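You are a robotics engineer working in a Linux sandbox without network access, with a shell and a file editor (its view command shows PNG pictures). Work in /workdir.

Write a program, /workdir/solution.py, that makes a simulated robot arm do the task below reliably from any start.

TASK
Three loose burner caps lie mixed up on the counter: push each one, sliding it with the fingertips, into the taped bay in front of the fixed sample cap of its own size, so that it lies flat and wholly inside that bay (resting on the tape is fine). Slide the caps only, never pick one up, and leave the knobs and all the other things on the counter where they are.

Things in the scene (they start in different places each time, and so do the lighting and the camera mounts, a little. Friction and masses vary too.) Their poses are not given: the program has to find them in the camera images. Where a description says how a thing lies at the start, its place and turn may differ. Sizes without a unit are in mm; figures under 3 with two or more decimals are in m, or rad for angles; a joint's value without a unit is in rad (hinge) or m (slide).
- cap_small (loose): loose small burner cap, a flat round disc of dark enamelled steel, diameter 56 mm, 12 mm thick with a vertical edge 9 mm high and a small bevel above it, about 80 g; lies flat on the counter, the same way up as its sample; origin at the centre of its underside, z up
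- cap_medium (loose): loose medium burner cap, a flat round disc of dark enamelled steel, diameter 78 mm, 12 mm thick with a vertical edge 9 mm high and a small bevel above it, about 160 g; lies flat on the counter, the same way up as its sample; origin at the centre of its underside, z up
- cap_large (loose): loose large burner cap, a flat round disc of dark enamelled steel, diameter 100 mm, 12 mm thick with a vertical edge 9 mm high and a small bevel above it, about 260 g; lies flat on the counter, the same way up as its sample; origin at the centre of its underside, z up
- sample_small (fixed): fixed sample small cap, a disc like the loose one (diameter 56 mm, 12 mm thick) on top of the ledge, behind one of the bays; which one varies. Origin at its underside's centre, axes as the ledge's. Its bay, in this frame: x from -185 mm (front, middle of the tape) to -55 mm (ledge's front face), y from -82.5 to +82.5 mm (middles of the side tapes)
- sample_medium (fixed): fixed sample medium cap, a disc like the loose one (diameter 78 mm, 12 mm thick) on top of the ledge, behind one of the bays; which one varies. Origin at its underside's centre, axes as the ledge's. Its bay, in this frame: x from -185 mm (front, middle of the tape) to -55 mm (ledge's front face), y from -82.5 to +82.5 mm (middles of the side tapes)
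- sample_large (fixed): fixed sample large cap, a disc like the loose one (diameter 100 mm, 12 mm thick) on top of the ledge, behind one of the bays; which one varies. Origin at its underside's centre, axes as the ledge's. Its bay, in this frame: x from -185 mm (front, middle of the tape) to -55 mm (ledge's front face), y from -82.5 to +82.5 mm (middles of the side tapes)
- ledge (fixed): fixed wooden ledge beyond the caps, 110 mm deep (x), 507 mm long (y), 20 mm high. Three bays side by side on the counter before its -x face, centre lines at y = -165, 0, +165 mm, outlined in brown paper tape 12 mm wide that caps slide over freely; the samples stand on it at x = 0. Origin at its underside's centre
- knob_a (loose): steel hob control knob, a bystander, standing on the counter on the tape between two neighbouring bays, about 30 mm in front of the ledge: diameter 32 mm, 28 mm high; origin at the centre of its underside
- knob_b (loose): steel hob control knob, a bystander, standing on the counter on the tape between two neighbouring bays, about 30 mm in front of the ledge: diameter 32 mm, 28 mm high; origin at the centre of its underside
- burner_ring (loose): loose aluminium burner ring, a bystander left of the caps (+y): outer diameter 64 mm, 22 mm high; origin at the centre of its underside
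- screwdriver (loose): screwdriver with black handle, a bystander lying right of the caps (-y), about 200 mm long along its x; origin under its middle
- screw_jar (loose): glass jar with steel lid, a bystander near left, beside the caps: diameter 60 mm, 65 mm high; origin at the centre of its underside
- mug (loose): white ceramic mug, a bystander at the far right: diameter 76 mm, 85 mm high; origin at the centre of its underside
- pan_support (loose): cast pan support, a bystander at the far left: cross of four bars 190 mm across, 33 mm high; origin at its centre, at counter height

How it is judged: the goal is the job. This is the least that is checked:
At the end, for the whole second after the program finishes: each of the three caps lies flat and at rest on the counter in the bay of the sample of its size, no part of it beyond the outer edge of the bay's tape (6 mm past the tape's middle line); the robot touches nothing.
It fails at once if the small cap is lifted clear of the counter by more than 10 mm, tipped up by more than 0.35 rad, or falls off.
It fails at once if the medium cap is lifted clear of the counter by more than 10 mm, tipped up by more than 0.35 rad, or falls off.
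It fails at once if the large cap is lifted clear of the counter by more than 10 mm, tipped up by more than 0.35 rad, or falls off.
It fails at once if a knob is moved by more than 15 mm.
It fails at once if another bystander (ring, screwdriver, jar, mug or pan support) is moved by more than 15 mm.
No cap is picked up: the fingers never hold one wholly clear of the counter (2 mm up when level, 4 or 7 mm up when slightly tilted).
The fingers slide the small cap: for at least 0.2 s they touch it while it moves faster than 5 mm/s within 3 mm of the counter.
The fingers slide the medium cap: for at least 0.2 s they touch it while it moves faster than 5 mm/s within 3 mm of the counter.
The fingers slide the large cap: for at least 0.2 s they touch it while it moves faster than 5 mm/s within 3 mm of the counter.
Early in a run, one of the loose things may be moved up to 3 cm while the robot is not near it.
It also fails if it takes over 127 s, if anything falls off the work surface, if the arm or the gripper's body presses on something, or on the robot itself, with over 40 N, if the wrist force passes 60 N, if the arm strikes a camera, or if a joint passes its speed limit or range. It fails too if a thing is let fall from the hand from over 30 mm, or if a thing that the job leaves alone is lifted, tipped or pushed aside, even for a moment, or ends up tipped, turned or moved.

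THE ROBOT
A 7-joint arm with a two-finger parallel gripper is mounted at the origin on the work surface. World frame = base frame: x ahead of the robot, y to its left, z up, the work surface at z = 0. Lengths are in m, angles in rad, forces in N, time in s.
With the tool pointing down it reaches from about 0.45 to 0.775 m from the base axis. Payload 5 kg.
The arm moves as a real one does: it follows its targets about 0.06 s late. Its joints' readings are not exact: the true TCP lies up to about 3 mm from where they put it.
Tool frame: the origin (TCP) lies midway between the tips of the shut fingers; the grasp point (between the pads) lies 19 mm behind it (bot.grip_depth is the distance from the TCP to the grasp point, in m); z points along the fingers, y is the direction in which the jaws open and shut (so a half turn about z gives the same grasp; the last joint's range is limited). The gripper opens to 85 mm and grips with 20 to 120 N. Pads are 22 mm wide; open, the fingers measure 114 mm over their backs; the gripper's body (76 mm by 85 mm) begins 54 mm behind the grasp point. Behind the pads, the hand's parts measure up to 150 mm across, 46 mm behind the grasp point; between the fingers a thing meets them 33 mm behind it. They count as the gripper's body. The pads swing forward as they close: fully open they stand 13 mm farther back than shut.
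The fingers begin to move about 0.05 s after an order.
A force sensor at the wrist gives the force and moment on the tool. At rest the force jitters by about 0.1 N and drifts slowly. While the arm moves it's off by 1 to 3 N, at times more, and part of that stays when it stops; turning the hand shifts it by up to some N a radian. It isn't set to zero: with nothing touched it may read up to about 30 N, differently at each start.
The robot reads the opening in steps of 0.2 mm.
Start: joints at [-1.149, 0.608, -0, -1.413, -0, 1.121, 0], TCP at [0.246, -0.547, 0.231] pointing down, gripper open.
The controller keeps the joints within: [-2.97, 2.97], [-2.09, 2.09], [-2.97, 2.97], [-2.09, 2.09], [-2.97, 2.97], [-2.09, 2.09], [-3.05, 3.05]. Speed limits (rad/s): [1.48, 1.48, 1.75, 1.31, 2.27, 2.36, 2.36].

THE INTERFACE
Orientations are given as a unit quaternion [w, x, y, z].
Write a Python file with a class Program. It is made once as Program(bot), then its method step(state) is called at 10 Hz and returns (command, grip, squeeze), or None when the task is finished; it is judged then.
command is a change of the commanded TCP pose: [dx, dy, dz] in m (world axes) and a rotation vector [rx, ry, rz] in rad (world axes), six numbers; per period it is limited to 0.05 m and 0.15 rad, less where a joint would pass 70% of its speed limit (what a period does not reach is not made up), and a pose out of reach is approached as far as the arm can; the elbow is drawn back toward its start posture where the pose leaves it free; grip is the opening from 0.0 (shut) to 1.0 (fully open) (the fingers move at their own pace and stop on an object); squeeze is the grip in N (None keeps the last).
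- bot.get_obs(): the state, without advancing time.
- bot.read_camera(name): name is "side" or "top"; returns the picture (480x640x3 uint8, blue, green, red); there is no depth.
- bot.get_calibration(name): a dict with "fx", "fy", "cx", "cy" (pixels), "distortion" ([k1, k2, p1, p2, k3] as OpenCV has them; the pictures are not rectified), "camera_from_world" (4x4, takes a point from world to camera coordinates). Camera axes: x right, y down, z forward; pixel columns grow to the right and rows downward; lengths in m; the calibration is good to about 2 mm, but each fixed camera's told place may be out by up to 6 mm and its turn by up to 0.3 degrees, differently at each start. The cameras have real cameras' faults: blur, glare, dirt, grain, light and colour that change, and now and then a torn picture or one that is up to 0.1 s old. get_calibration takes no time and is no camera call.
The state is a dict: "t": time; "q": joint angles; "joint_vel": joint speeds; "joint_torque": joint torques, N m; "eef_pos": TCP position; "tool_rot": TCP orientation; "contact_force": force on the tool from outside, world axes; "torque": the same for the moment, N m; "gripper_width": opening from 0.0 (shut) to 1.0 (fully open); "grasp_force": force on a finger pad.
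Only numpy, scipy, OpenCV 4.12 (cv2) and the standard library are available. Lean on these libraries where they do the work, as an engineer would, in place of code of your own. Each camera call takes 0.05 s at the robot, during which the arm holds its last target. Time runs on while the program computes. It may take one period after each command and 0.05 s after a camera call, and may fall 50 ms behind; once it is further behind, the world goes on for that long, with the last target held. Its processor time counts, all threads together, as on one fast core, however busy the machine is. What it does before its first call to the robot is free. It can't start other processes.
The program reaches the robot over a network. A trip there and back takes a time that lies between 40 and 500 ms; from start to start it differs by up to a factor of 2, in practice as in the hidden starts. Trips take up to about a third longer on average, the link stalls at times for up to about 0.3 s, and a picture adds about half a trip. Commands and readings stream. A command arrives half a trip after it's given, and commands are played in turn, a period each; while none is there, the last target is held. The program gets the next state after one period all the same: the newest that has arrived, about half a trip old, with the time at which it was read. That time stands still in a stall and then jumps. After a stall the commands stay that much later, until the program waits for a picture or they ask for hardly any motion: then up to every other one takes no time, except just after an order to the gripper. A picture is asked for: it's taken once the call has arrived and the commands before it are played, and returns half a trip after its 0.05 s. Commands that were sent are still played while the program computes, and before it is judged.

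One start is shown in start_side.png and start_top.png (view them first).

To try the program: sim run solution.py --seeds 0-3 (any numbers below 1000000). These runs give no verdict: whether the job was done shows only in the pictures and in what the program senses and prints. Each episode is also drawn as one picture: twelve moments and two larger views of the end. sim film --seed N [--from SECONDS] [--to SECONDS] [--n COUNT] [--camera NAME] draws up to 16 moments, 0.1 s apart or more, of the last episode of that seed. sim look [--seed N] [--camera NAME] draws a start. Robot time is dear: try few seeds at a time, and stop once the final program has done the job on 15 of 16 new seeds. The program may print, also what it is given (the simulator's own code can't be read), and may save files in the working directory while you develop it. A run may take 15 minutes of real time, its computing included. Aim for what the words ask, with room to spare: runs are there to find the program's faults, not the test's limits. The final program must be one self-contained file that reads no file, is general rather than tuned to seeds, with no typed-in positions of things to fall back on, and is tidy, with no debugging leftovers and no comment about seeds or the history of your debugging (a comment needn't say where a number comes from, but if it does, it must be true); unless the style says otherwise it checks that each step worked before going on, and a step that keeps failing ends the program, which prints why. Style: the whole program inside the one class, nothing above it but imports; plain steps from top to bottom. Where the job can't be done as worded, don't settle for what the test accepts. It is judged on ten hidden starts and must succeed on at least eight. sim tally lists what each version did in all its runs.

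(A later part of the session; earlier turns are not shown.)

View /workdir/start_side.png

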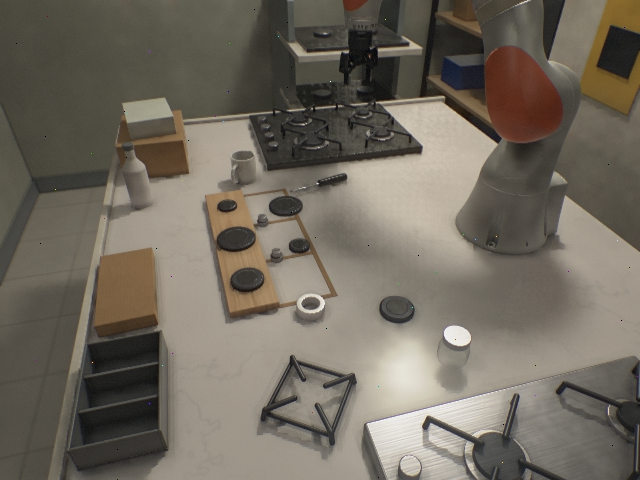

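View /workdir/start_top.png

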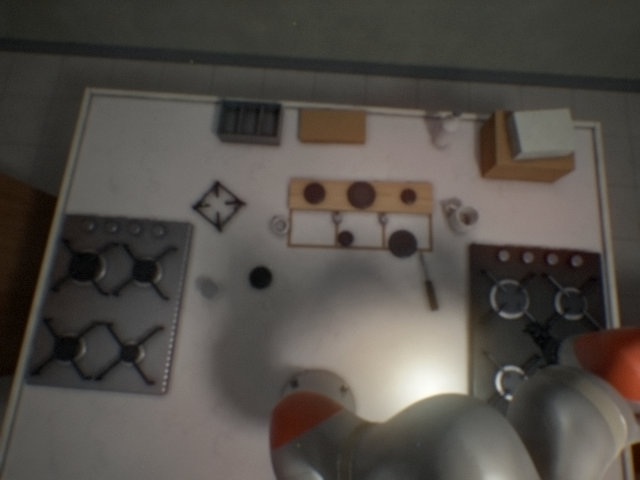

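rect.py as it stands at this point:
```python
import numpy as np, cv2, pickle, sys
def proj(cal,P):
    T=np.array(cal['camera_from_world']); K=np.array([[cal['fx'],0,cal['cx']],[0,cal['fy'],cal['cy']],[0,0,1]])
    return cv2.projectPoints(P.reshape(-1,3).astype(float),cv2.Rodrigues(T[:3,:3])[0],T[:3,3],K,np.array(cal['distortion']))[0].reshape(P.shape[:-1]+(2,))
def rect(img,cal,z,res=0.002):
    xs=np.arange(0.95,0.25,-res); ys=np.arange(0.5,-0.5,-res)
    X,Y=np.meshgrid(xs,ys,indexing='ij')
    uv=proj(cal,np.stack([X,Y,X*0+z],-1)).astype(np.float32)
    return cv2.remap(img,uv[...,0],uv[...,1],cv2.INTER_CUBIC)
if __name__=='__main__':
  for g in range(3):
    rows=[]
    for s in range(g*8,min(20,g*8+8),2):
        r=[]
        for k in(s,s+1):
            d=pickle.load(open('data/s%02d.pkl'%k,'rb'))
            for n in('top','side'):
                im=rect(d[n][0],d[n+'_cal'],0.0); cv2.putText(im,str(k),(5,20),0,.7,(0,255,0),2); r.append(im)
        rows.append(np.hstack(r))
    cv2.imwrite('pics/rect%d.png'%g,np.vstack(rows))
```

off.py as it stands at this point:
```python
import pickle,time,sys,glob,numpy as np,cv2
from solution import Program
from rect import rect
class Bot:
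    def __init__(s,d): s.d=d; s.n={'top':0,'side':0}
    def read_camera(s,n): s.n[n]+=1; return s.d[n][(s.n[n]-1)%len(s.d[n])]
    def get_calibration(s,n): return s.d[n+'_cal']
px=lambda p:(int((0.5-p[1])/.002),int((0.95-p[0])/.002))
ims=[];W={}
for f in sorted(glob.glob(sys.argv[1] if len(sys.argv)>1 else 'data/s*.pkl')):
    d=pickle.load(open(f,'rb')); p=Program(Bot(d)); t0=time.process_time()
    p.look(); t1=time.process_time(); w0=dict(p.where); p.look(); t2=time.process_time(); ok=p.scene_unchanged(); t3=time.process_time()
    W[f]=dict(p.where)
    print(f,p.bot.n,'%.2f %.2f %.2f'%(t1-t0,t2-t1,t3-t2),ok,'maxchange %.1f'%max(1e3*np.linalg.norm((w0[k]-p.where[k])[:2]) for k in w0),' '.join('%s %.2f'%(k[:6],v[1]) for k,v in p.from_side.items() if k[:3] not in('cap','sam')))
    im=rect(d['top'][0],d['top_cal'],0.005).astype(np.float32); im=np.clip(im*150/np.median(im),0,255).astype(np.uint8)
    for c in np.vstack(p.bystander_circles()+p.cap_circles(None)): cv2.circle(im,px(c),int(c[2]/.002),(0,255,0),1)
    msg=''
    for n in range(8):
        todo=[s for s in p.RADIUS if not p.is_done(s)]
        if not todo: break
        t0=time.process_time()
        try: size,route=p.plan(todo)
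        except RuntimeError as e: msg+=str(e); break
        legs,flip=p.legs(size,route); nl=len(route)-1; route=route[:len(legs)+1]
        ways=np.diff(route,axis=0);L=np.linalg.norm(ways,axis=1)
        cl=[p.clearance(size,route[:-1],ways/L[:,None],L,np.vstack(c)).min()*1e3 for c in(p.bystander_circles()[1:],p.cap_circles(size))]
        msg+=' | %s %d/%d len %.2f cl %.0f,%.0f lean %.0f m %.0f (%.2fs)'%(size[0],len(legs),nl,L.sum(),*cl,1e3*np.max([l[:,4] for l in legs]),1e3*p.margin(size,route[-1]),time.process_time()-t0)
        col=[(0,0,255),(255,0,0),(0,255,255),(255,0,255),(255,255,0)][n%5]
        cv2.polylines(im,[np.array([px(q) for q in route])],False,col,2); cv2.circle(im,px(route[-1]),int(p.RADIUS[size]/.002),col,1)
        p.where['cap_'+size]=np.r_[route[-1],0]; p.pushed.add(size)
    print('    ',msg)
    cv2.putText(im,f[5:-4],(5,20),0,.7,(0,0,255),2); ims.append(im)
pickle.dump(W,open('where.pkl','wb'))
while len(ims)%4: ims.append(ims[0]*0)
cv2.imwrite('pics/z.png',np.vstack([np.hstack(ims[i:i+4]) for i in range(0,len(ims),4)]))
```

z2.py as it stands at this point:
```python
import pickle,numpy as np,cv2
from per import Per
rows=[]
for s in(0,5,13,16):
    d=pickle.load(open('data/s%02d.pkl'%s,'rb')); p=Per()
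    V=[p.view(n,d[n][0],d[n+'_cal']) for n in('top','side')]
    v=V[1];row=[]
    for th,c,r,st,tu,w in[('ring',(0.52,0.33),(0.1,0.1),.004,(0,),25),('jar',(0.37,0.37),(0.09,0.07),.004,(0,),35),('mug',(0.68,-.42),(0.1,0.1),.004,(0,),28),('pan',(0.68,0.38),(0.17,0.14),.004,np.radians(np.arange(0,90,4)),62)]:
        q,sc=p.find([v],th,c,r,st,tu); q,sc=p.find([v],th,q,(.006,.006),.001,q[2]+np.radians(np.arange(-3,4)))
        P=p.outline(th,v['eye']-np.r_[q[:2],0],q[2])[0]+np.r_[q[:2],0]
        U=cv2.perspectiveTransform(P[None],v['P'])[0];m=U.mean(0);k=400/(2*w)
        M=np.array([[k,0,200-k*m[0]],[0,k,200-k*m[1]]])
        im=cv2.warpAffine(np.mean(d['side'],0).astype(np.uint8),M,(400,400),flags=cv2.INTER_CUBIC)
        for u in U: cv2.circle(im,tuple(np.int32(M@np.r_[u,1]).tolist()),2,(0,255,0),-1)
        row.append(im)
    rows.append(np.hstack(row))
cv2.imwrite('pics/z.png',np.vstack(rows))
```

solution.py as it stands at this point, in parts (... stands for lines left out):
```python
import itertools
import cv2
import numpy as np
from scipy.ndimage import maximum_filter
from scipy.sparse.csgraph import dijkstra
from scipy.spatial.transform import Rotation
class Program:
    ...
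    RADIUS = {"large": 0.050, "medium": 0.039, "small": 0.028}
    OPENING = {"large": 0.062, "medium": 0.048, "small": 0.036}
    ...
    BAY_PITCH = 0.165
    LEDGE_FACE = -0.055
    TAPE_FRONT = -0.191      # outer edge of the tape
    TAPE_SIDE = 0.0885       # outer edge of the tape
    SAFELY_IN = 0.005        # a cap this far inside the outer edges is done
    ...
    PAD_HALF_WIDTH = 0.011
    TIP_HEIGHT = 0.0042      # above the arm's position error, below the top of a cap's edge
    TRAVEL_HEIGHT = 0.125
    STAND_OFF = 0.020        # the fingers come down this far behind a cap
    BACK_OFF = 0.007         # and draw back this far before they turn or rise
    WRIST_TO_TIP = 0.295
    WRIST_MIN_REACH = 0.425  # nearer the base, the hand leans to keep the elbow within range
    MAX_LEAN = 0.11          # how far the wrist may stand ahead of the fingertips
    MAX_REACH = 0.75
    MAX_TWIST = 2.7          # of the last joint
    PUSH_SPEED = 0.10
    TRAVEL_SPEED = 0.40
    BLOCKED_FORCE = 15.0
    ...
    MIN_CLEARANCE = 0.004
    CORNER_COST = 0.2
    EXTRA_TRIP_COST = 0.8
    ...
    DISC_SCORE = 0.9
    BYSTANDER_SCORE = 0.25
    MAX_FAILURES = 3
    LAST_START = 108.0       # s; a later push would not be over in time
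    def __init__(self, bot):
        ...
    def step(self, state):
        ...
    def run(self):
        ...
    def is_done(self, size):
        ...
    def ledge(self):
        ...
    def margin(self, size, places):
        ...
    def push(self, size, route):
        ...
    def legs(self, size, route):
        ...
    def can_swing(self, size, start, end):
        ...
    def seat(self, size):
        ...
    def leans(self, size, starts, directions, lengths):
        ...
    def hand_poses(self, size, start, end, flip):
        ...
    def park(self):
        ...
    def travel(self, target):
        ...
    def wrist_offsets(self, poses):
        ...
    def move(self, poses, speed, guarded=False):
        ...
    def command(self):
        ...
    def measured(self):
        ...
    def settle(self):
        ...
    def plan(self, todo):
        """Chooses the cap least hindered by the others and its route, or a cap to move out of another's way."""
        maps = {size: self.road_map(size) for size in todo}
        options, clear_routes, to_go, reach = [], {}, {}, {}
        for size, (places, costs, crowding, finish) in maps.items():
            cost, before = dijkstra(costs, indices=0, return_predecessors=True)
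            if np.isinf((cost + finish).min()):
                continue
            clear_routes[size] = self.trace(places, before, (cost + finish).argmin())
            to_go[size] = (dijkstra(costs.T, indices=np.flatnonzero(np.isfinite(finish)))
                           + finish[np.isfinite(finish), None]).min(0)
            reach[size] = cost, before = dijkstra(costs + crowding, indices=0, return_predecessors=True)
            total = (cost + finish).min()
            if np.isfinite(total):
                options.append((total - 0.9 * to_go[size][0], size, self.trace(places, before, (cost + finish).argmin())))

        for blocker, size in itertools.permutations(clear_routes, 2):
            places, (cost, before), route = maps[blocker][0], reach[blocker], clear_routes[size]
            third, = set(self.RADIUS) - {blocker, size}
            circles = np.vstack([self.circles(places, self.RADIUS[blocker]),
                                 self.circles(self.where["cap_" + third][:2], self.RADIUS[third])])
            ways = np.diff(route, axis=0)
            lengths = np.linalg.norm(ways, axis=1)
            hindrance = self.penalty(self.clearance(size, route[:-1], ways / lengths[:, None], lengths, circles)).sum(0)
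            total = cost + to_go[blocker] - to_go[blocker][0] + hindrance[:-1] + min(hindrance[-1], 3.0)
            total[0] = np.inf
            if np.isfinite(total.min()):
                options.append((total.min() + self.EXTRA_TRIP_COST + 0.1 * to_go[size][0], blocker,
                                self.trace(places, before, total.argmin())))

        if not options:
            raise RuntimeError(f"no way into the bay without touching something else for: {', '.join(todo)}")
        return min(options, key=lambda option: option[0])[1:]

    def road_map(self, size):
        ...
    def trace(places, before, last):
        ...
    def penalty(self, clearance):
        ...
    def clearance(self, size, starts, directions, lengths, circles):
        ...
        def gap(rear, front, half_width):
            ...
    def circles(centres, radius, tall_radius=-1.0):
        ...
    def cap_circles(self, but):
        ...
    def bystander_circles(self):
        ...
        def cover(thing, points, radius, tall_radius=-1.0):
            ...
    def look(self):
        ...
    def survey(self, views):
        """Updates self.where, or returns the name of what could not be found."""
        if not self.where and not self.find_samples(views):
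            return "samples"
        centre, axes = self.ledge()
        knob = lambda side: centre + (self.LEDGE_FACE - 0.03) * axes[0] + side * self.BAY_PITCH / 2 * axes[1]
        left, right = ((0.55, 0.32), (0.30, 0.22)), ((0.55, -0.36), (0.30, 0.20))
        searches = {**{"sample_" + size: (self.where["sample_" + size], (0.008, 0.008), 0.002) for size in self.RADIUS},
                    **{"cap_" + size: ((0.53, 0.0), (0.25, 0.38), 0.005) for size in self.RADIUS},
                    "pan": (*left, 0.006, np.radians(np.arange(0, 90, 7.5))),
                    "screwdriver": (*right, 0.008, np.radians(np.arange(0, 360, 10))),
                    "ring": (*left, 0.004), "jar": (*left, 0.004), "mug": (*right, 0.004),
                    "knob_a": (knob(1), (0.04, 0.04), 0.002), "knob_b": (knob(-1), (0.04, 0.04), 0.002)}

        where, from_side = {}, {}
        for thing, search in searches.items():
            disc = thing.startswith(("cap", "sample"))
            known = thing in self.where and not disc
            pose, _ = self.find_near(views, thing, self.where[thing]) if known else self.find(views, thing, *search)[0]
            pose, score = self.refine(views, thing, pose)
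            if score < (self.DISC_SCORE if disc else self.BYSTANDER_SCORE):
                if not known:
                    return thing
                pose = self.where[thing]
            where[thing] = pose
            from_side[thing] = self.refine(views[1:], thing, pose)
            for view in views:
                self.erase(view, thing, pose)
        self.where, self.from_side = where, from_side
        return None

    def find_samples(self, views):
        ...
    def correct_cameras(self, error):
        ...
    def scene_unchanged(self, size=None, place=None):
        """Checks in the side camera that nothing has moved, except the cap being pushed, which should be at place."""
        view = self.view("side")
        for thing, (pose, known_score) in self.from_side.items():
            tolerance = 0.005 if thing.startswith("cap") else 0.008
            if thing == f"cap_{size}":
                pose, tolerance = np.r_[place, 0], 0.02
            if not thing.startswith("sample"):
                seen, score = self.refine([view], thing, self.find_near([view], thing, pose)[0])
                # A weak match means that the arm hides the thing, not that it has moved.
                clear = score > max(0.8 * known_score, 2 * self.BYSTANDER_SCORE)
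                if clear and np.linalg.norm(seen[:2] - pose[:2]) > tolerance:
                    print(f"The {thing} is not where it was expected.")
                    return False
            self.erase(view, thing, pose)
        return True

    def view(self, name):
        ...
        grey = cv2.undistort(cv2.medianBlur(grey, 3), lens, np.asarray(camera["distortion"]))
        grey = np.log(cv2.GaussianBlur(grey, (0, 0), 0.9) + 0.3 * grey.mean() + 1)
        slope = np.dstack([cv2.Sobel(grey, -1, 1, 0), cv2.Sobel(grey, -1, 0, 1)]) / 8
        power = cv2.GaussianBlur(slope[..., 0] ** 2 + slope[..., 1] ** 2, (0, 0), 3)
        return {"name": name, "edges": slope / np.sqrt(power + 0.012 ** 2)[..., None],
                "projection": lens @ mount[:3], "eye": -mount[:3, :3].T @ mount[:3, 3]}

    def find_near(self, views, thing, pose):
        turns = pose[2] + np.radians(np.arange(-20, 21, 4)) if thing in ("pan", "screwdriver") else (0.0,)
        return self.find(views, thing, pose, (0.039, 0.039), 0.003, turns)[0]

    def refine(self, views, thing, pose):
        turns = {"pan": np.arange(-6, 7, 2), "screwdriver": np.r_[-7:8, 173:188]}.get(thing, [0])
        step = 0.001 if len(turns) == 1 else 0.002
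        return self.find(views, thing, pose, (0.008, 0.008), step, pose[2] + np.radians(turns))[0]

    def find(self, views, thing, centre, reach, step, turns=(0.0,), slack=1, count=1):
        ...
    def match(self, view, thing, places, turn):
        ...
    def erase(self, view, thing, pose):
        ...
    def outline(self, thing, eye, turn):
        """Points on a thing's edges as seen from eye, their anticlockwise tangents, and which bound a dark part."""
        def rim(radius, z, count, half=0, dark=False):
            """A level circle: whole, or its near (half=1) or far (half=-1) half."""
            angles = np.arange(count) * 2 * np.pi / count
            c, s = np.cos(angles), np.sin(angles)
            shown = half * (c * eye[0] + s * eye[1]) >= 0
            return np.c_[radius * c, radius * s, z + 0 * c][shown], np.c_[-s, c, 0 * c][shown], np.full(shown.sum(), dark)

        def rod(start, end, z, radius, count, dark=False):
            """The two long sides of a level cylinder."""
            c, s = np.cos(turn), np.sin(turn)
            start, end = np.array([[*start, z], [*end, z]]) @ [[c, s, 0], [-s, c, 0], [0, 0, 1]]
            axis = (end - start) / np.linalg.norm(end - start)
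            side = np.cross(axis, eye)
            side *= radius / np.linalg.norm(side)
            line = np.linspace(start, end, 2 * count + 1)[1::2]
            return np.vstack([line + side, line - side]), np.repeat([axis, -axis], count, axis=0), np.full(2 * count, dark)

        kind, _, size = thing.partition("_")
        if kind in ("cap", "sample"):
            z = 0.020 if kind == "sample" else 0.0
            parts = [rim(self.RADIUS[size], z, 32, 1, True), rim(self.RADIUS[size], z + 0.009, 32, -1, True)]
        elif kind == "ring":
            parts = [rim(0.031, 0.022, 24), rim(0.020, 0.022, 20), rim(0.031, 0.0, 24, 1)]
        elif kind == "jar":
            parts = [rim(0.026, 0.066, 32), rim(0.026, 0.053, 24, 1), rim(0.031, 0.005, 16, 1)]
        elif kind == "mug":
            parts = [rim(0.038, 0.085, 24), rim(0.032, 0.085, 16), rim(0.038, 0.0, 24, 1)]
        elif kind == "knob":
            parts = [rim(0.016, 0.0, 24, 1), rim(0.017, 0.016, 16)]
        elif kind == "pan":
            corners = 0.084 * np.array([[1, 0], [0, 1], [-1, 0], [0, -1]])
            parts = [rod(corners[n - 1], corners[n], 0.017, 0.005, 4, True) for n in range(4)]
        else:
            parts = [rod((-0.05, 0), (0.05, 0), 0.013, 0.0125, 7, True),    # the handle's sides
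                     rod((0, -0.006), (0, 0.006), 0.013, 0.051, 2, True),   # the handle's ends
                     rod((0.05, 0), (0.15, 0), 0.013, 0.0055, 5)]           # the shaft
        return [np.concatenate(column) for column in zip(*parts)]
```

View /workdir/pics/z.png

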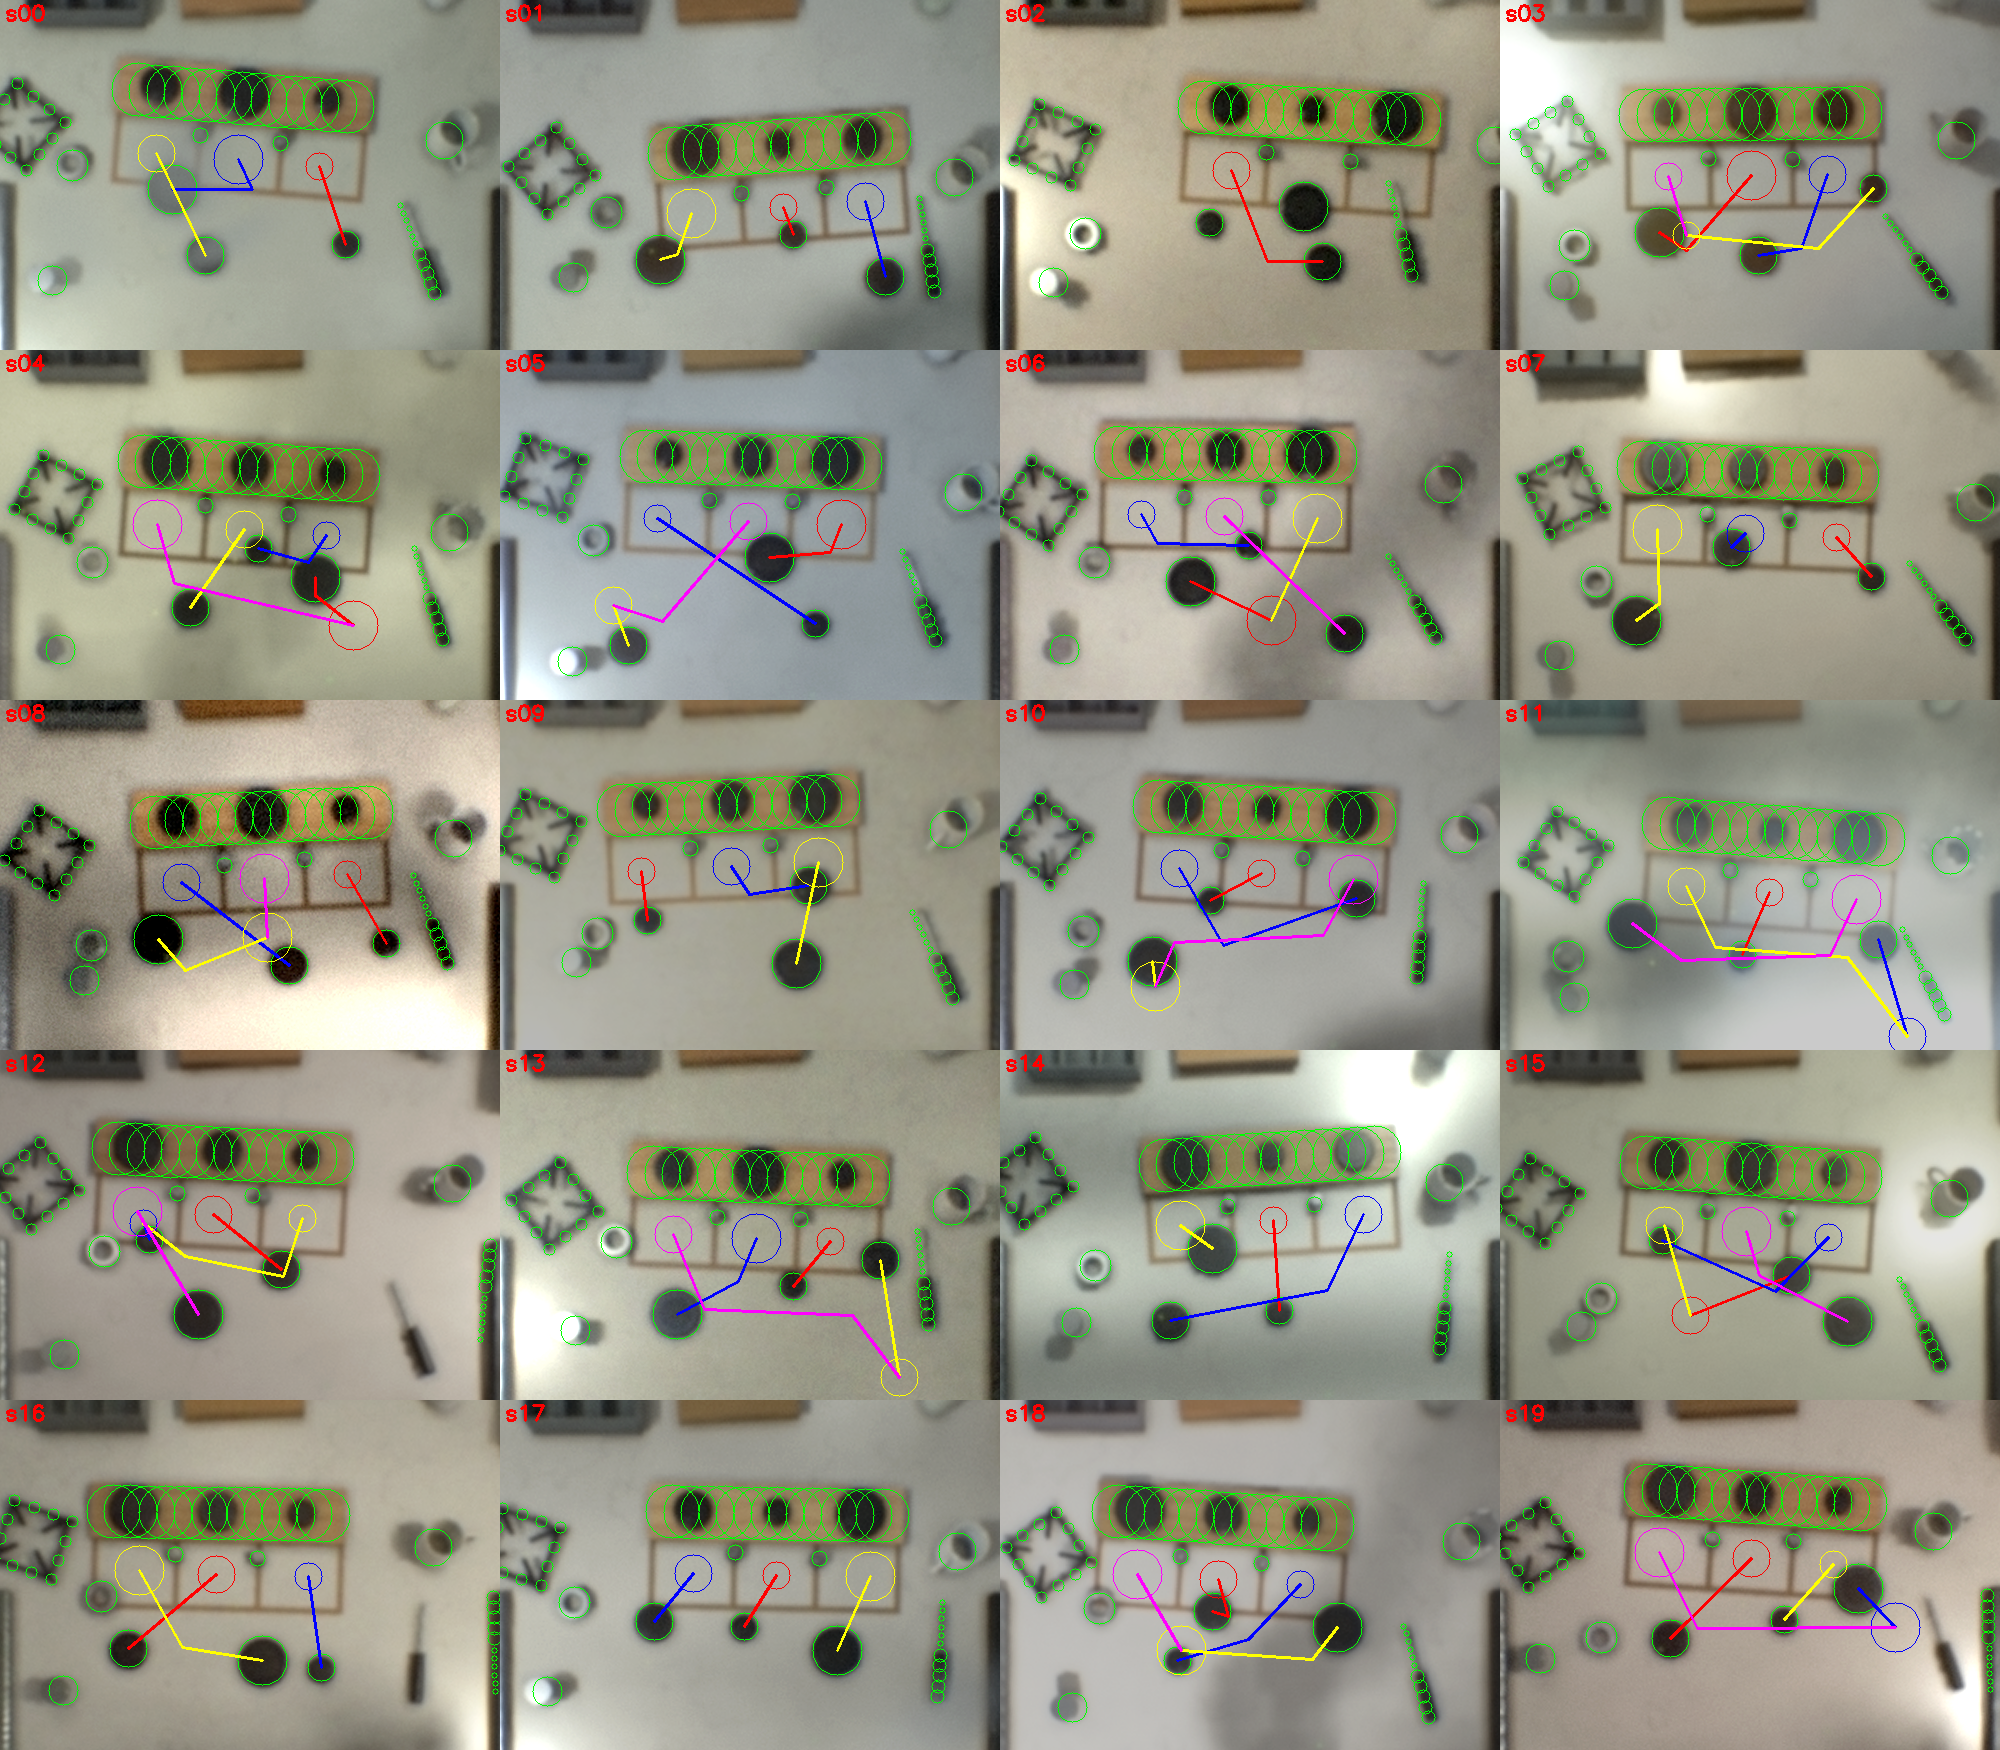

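```bash
cd /workdir; cat > z3.py <<'E'
import pickle,numpy as np,cv2
from solution import Program
from rect import proj
exec(open('off.py').read().split('px=')[0].split('from rect import rect')[1])
T=[]
for s in(0,4,7,8,11,12,14,16,19,5):
    d=pickle.load(open('data/s%02d.pkl'%s,'rb')); p=Program(Bot(d)); p.look()
    for n,w in(('side',18),('top',14)):
      v=p.view(n)
      for th in('knob_a','knob_b'):
        q=p.where[th];o=np.r_[q[:2]+p.shift[n],0]
        U=proj(d[n+'_cal'],p.outline(th,v['eye']-o,0)[0]+o);m=U.mean(0);k=220/(2*w)
        M=np.array([[k,0,110-k*m[0]],[0,k,110-k*m[1]]])
        im=np.mean(d[n],0);im=np.clip(im*130/np.median(im[150:350,200:450]),0,255)
        im=cv2.warpAffine(im.astype(np.uint8),M,(220,220),flags=cv2.INTER_CUBIC)
        for u in U: cv2.circle(im,tuple(np.int32(M@np.r_[u,1]).tolist()),1,(0,255,0),-1)
        T.append(im)
cv2.imwrite('pics/z.png',np.vstack([np.hstack(T[i:i+8]) for i in range(0,40,8)]))
E
python3 z3.py
```

View /workdir/pics/z.png

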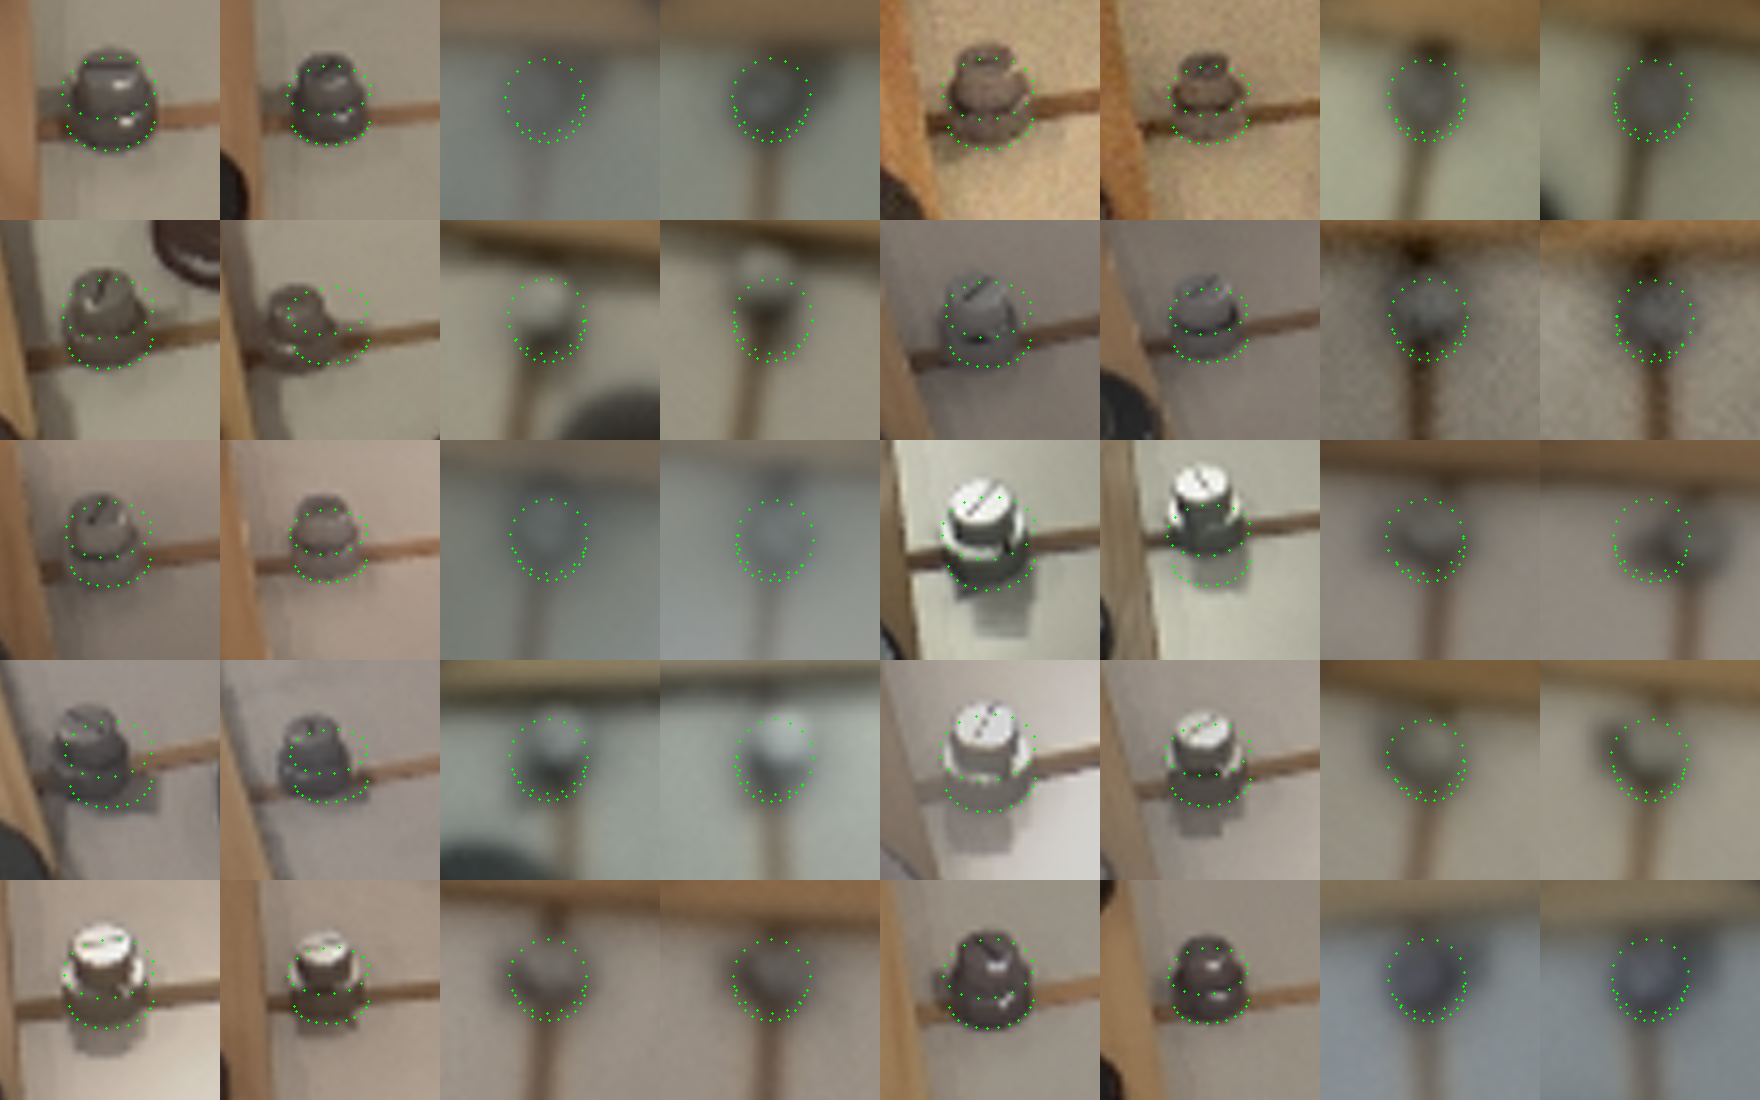

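```bash
cd /workdir; python3 - <<'E'
s=open('solution.py').read()
def rep(a,b):
    global s
    assert s.count(a)==1,(s.count(a),a)
    s=s.replace(a,b)
rep('parts = [rim(0.016, 0.0, 24, 1), rim(0.017, 0.016, 16)]','parts = [rim(0.016, 0.0, 24, 1), rim(0.012, 0.028, 24, -1), rim(0.012, 0.028, 12, 1)]')
rep('''            pose, _ = self.find_near(views, thing, self.where[thing]) if known else self.find(views, thing, *search)[0]
            pose, score = self.refine(views, thing, pose)
''','''            pose, score = self.track(views, thing, self.where[thing]) if known else self.locate(views, thing, *search)
''')
rep('''    def find_near(self, views, thing, pose):
        turns = pose[2] + np.radians(np.arange(-20, 21, 4)) if thing in ("pan", "screwdriver") else (0.0,)
        return self.find(views, thing, pose, (0.039, 0.039), 0.003, turns)[0]
''','''    def track(self, views, thing, pose):
        """Locates a thing near where it was."""
        turns = pose[2] + np.radians(np.arange(-20, 21, 4)) if thing in ("pan", "screwdriver") else (0.0,)
        return self.locate(views, thing, pose, (0.036, 0.036), 0.003, turns)

    def locate(self, views, thing, *search):
        """The pose and score of a thing: the best of a coarse search's candidates, once refined."""
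        candidates = self.find(views, thing, *search, count=2)
        return max((self.refine(views, thing, pose) for pose, _ in candidates), key=lambda found: found[1])
''')
rep('''                seen, score = self.refine([view], thing, self.find_near([view], thing, pose)[0])
                # A weak match means that the arm hides the thing, not that it has moved.
                clear = score > max(0.8 * known_score, 2 * self.BYSTANDER_SCORE)
                if clear and np.linalg.norm(seen[:2] - pose[:2]) > tolerance:
''','''                seen, score = self.track([view], thing, pose)
                score_here = self.match(view, thing, pose[None, None, :2], pose[2]).item()
                # A weak match everywhere means that the arm hides the thing, not that it has moved.
                elsewhere = score_here < 0.75 * known_score < score and score > 2 * self.BYSTANDER_SCORE
                if elsewhere and np.linalg.norm(seen[:2] - pose[:2]) > tolerance:
''')
rep('''        left, right = ((0.55, 0.32), (0.30, 0.22)), ((0.55, -0.36), (0.30, 0.20))
''','''        left = (0.55, 0.32), (0.30, 0.22)  # a search area's middle and half size
''')
rep('''"screwdriver": (*right, 0.008, np.radians(np.arange(0, 360, 10))),
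                    "ring": (*left, 0.004), "jar": (*left, 0.004), "mug": (*right, 0.004),
''','''"screwdriver": ((0.50, -0.30), (0.22, 0.14), 0.007, np.radians(np.arange(0, 360, 7.5))),
                    "ring": (*left, 0.004), "jar": (*left, 0.004),
                    "mug": ((0.70, -0.38), (0.20, 0.18), 0.004),
''')
rep('''            cost, before = dijkstra(costs, indices=0, return_predecessors=True)
            if np.isinf((cost + finish).min()):
                continue
            clear_routes[size] = self.trace(places, before, (cost + finish).argmin())
            to_go[size] = (dijkstra(costs.T, indices=np.flatnonzero(np.isfinite(finish)))
                           + finish[np.isfinite(finish), None]).min(0)
            reach[size] = cost, before = dijkstra(costs + crowding, indices=0, return_predecessors=True)
''','''            cost, before = dijkstra(costs, indices=0, return_predecessors=True)
            to_go[size] = np.zeros(len(places))
            if np.isfinite((cost + finish).min()):
                clear_routes[size] = self.trace(places, before, (cost + finish).argmin())
                goals = np.flatnonzero(np.isfinite(finish))
                to_go[size] = (dijkstra(costs.T, indices=goals) + finish[goals, None]).min(0)
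            reach[size] = cost, before = dijkstra(costs + crowding, indices=0, return_predecessors=True)
''')
rep('''        for blocker, size in itertools.permutations(clear_routes, 2):
''','''        for blocker, size in itertools.permutations(todo, 2):
            if size not in clear_routes:
                continue
''')
open('solution.py','w').write(s)
s=open('off.py').read()
s=s.replace("    im=rect(","    o,ax=p.ledge(); print('     knobs',[np.round(1e3*((p.where[k][:2]-o)@ax.T-[-.085,y])).tolist() for k,y in(('knob_a',.0825),('knob_b',-.0825))],'sd',np.round(p.where['screwdriver'],3))\n    im=rect(")
open('off.py','w').write(s)
E
OPENBLAS_NUM_THREADS=1 python3 off.py
```

```text
data/s00.pkl {'top': 2, 'side': 3} 0.71 0.20 0.06 True maxchange 1.0 pan 1.01 screwd 1.09 ring 0.97 jar 0.98 mug 0.59 knob_a 1.01 knob_b 1.00
     knobs [[3.0, -0.0], [2.0, 4.0]] sd [ 0.402 -0.354  0.358]
      | s 1/1 len 0.17 cl 50,200 lean 0 m 40 (0.16s) | l 2/2 len 0.23 cl 22,44 lean 0 m 18 (0.10s) | m 1/1 len 0.23 cl 36,52 lean 39 m 29 (0.05s)
data/s01.pkl {'top': 2, 'side': 3} 0.69 0.20 0.06 True maxchange 1.0 pan 0.98 screwd 1.00 ring 0.93 jar 1.16 mug 0.63 knob_a 0.93 knob_b 0.90
     knobs [[-4.0, 1.0], [-2.0, -4.0]] sd [ 0.409 -0.361  0.148]
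      | s 1/1 len 0.06 cl 46,95 lean 0 m 40 (0.07s) | m 1/1 len 0.16 cl 31,97 lean 0 m 29 (0.04s) | l 2/2 len 0.12 cl 36,107 lean 19 m 18 (0.02s)
data/s02.pkl {'top': 2, 'side': 3} 0.68 0.20 0.06 True maxchange 1.0 pan 1.07 screwd 0.93 ring 0.98 jar 1.12 mug 0.45 knob_a 1.00 knob_b 1.05
     knobs [[2.0, 2.0], [-4.0, -3.0]] sd [ 0.441 -0.312  0.244]
      | l 1/1 len 0.10 cl 23,21 lean 0 m -39 (0.11s) | s 1/1 len 0.22 cl 27,36 lean 0 m 40 (0.10s) | m 1/1 len 0.28 cl 33,34 lean 0 m 29 (0.06s)no way into the bay without touching something else for: large
data/s03.pkl {'top': 2, 'side': 3} 0.67 0.21 0.06 True maxchange 1.4 pan 0.99 screwd 1.00 ring 0.87 jar 1.09 mug 0.76 knob_a 0.95 knob_b 1.01
     knobs [[0.0, 5.0], [-5.0, 1.0]] sd [ 0.397 -0.359  0.637]
      | l 2/2 len 0.23 cl 21,39 lean 0 m 18 (0.12s) | m 2/2 len 0.24 cl 24,27 lean 22 m 29 (0.08s) | s 2/3 len 0.43 cl 18,12 lean 0 m -77 (0.04s) | s 1/1 len 0.12 cl 43,75 lean 0 m 40 (0.04s)
data/s04.pkl {'top': 2, 'side': 3} 0.68 0.20 0.06 True maxchange 1.4 pan 0.99 screwd 0.98 ring 0.71 jar 0.99 mug 0.70 knob_a 0.82 knob_b 0.79
     knobs [[5.0, 0.0], [0.0, -2.0]] sd [ 0.412 -0.372  0.297]
      | l 2/2 len 0.13 cl 31,38 lean 0 m -356 (0.11s) | s 2/2 len 0.17 cl 34,61 lean 0 m 40 (0.11s) | m 1/1 len 0.19 cl 38,96 lean 19 m 29 (0.07s) | l 2/2 len 0.49 cl 35,48 lean 0 m 18 (0.04s)
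data/s05.pkl {'top': 2, 'side': 3} 0.64 0.19 0.06 True maxchange 1.0 pan 1.11 screwd 1.14 ring 0.94 jar 1.03 mug 0.67 knob_a 1.05 knob_b 1.02
     knobs [[1.0, -1.0], [5.0, -2.0]] sd [ 0.409 -0.356  0.358]
      | l 2/2 len 0.18 cl 34,35 lean 0 m 18 (0.12s) | s 1/1 len 0.38 cl 36,104 lean 61 m 40 (0.08s) | m 1/3 len 0.09 cl 10,128 lean 52 m -214 (0.04s) | m 2/2 len 0.37 cl 28,74 lean 18 m 29 (0.04s)
data/s06.pkl {'top': 2, 'side': 3} 0.65 0.19 0.06 True maxchange 1.0 pan 0.96 screwd 1.04 ring 0.96 jar 0.90 mug 1.08 knob_a 0.98 knob_b 0.82
     knobs [[-2.0, -0.0], [3.0, -2.0]] sd [ 0.411 -0.349  0.524]
      | l 1/2 len 0.18 cl 77,38 lean 0 m -189 (0.12s) | s 2/2 len 0.25 cl 41,66 lean 0 m 40 (0.12s) | l 1/1 len 0.22 cl 44,56 lean 86 m 18 (0.07s) | m 1/1 len 0.34 cl 32,37 lean 56 m 29 (0.04s)
data/s07.pkl {'top': 2, 'side': 3} 0.67 0.20 0.06 True maxchange 2.8 pan 0.99 screwd 1.00 ring 0.93 jar 1.07 mug 0.65 knob_a 0.90 knob_b 0.67
     knobs [[-3.0, -3.0], [4.0, 2.0]] sd [ 0.405 -0.407  0.637]
      | s 1/1 len 0.11 cl 33,145 lean 0 m 40 (0.11s) | m 1/1 len 0.04 cl 27,114 lean 0 m 29 (0.07s) | l 2/2 len 0.21 cl 25,86 lean 12 m 18 (0.03s)
data/s08.pkl {'top': 2, 'side': 3} 0.64 0.20 0.06 True maxchange 1.0 pan 1.10 screwd 0.86 ring 1.19 jar 0.77 mug 0.84 knob_a 0.30 knob_b 0.59
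     knobs [[13.0, -0.0], [-2.0, -1.0]] sd [ 0.462 -0.38   0.367]
      | s 1/1 len 0.16 cl 41,118 lean 0 m 40 (0.12s) | m 1/1 len 0.27 cl 37,30 lean 61 m 29 (0.08s) | l 2/2 len 0.33 cl 24,26 lean 65 m 18 (0.04s)
data/s09.pkl {'top': 2, 'side': 3} 0.67 0.20 0.06 True maxchange 1.0 pan 1.09 screwd 1.08 ring 0.86 jar 0.98 mug 0.58 knob_a 1.03 knob_b 1.03
     knobs [[2.0, -3.0], [3.0, 4.0]] sd [ 0.391 -0.388  0.428]
      | s 1/1 len 0.10 cl 38,206 lean 0 m 40 (0.14s) | m 2/2 len 0.19 cl 33,43 lean 0 m 29 (0.09s) | l 1/1 len 0.21 cl 38,79 lean 62 m 18 (0.04s)
data/s10.pkl {'top': 2, 'side': 3} 0.67 0.19 0.06 True maxchange 1.0 pan 0.88 screwd 1.12 ring 0.92 jar 1.09 mug 0.63 knob_a 0.93 knob_b 0.96
     knobs [[4.0, 2.0], [-1.0, 2.0]] sd [ 0.435 -0.335  6.205]
      | s 1/1 len 0.12 cl 29,47 lean 0 m 40 (0.13s) | m 2/2 len 0.46 cl 35,43 lean 20 m 29 (0.08s) | l 1/4 len 0.05 cl 48,61 lean 0 m -324 (0.04s) | l 3/3 len 0.52 cl 35,52 lean 74 m 18 (0.04s)
data/s11.pkl {'top': 2, 'side': 3} 0.68 0.20 0.06 True maxchange 7.2 pan 1.04 screwd 0.72 ring 1.00 jar 1.05 mug 0.76 knob_a 0.63 knob_b 0.89
     knobs [[3.0, 1.0], [-3.0, 0.0]] sd [ 0.358 -0.37   0.463]
      | s 1/1 len 0.14 cl 45,143 lean 35 m 40 (0.10s) | m 1/4 len 0.20 cl 5,135 lean 0 m -413 (0.06s) | m 3/3 len 0.60 cl 30,41 lean 108 m 29 (0.06s) | l 3/3 len 0.55 cl 30,35 lean 28 m 18 (0.03s)
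data/s12.pkl {'top': 2, 'side': 3} 0.68 0.20 0.07 True maxchange 1.0 pan 0.90 screwd 0.87 ring 1.14 jar 1.16 mug 0.72 knob_a 0.79 knob_b 0.86
     knobs [[1.0, 3.0], [4.0, -1.0]] sd [ 0.351 -0.337  0.393]
      | m 1/1 len 0.16 cl 28,84 lean 0 m 29 (0.13s) | l 1/1 len 0.20 cl 101,82 lean 0 m -291 (0.09s) | s 2/2 len 0.48 cl 25,37 lean 11 m 40 (0.09s) | l 2/2 len 0.39 cl 20,38 lean 0 m 18 (0.05s)
data/s13.pkl {'top': 2, 'side': 3} 0.68 0.20 0.06 True maxchange 1.0 pan 1.06 screwd 1.03 ring 0.98 jar 1.03 mug 0.47 knob_a 1.02 knob_b 0.95
     knobs [[1.0, 2.0], [4.0, -2.0]] sd [ 0.444 -0.351  0.113]
      | l 1/1 len 0.22 cl 22,42 lean 17 m 18 (0.10s) | s 1/1 len 0.12 cl 29,34 lean 0 m 40 (0.07s) | m 1/4 len 0.24 cl 19,24 lean 0 m -413 (0.03s) | m 3/3 len 0.61 cl 35,57 lean 92 m 29 (0.03s)
data/s14.pkl {'top': 2, 'side': 3} 0.67 0.20 0.06 True maxchange 3.6 pan 0.99 screwd 1.10 ring 1.11 jar 1.22 mug 0.74 knob_a 0.82 knob_b 0.92
     knobs [[4.0, 3.0], [-4.0, -4.0]] sd [ 0.395 -0.384  6.187]
      | s 1/1 len 0.18 cl 49,41 lean 45 m 40 (0.13s) | l 1/1 len 0.07 cl 28,49 lean 0 m 18 (0.08s) | m 2/2 len 0.47 cl 40,68 lean 0 m 29 (0.04s)
data/s15.pkl {'top': 2, 'side': 3} 0.68 0.20 0.06 True maxchange 4.5 pan 0.88 screwd 0.84 ring 0.92 jar 1.02 mug 0.91 knob_a 0.59 knob_b 0.70
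     knobs [[-0.0, -2.0], [-1.0, -1.0]] sd [ 0.36  -0.36   0.428]
      | m 1/1 len 0.22 cl 56,38 lean 0 m -148 (0.11s) | s 2/2 len 0.38 cl 36,55 lean 0 m 40 (0.13s) | m 1/1 len 0.19 cl 38,210 lean 52 m 29 (0.08s) | l 2/2 len 0.29 cl 23,54 lean 0 m 18 (0.04s)
data/s16.pkl {'top': 2, 'side': 3} 0.76 0.22 0.07 True maxchange 0.0 pan 0.90 screwd 1.00 ring 1.05 jar 1.08 mug 0.80 knob_a 0.83 knob_b 0.81
     knobs [[3.0, 3.0], [-1.0, 2.0]] sd [ 0.398 -0.329  6.222]
      | m 1/1 len 0.23 cl 20,100 lean 0 m 29 (0.12s) | s 1/1 len 0.18 cl 65,30 lean 37 m 40 (0.07s) | l 2/2 len 0.34 cl 10,42 lean 20 m 23 (0.03s)
data/s17.pkl {'top': 2, 'side': 3} 0.77 0.22 0.07 True maxchange 1.0 pan 1.04 screwd 1.04 ring 0.96 jar 1.12 mug 0.40 knob_a 0.95 knob_b 1.03
     knobs [[6.0, 1.0], [-3.0, -2.0]] sd [ 0.397 -0.377 -0.052]
      | s 1/1 len 0.12 cl 46,87 lean 0 m 40 (0.15s) | m 1/1 len 0.12 cl 38,99 lean 0 m 29 (0.10s) | l 1/1 len 0.16 cl 42,94 lean 13 m 18 (0.05s)
data/s18.pkl {'top': 2, 'side': 3} 0.70 0.19 0.06 True maxchange 0.0 pan 1.02 screwd 0.93 ring 0.82 jar 1.05 mug 1.01 knob_a 0.90 knob_b 0.88
     knobs [[5.0, -1.0], [1.0, 2.0]] sd [ 0.355 -0.347  0.262]
      | m 2/2 len 0.11 cl 35,47 lean 0 m 29 (0.10s) | s 2/2 len 0.30 cl 39,29 lean 0 m 40 (0.07s) | l 2/3 len 0.34 cl 52,35 lean 0 m -129 (0.03s) | l 1/1 len 0.18 cl 19,47 lean 25 m 18 (0.03s)
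data/s19.pkl {'top': 2, 'side': 3} 0.65 0.19 0.06 True maxchange 2.8 pan 0.88 screwd 0.83 ring 1.17 jar 1.05 mug 0.75 knob_a 0.84 knob_b 0.64
     knobs [[-4.0, -3.0], [4.0, -0.0]] sd [ 0.421 -0.396  0.34 ]
      | m 1/1 len 0.23 cl 26,65 lean 0 m 29 (0.14s) | l 1/1 len 0.20 cl 27,79 lean 0 m -390 (0.09s) | s 1/1 len 0.15 cl 40,57 lean 0 m 40 (0.09s) | l 2/2 len 0.54 cl 35,61 lean 0 m 18 (0.04s)
```

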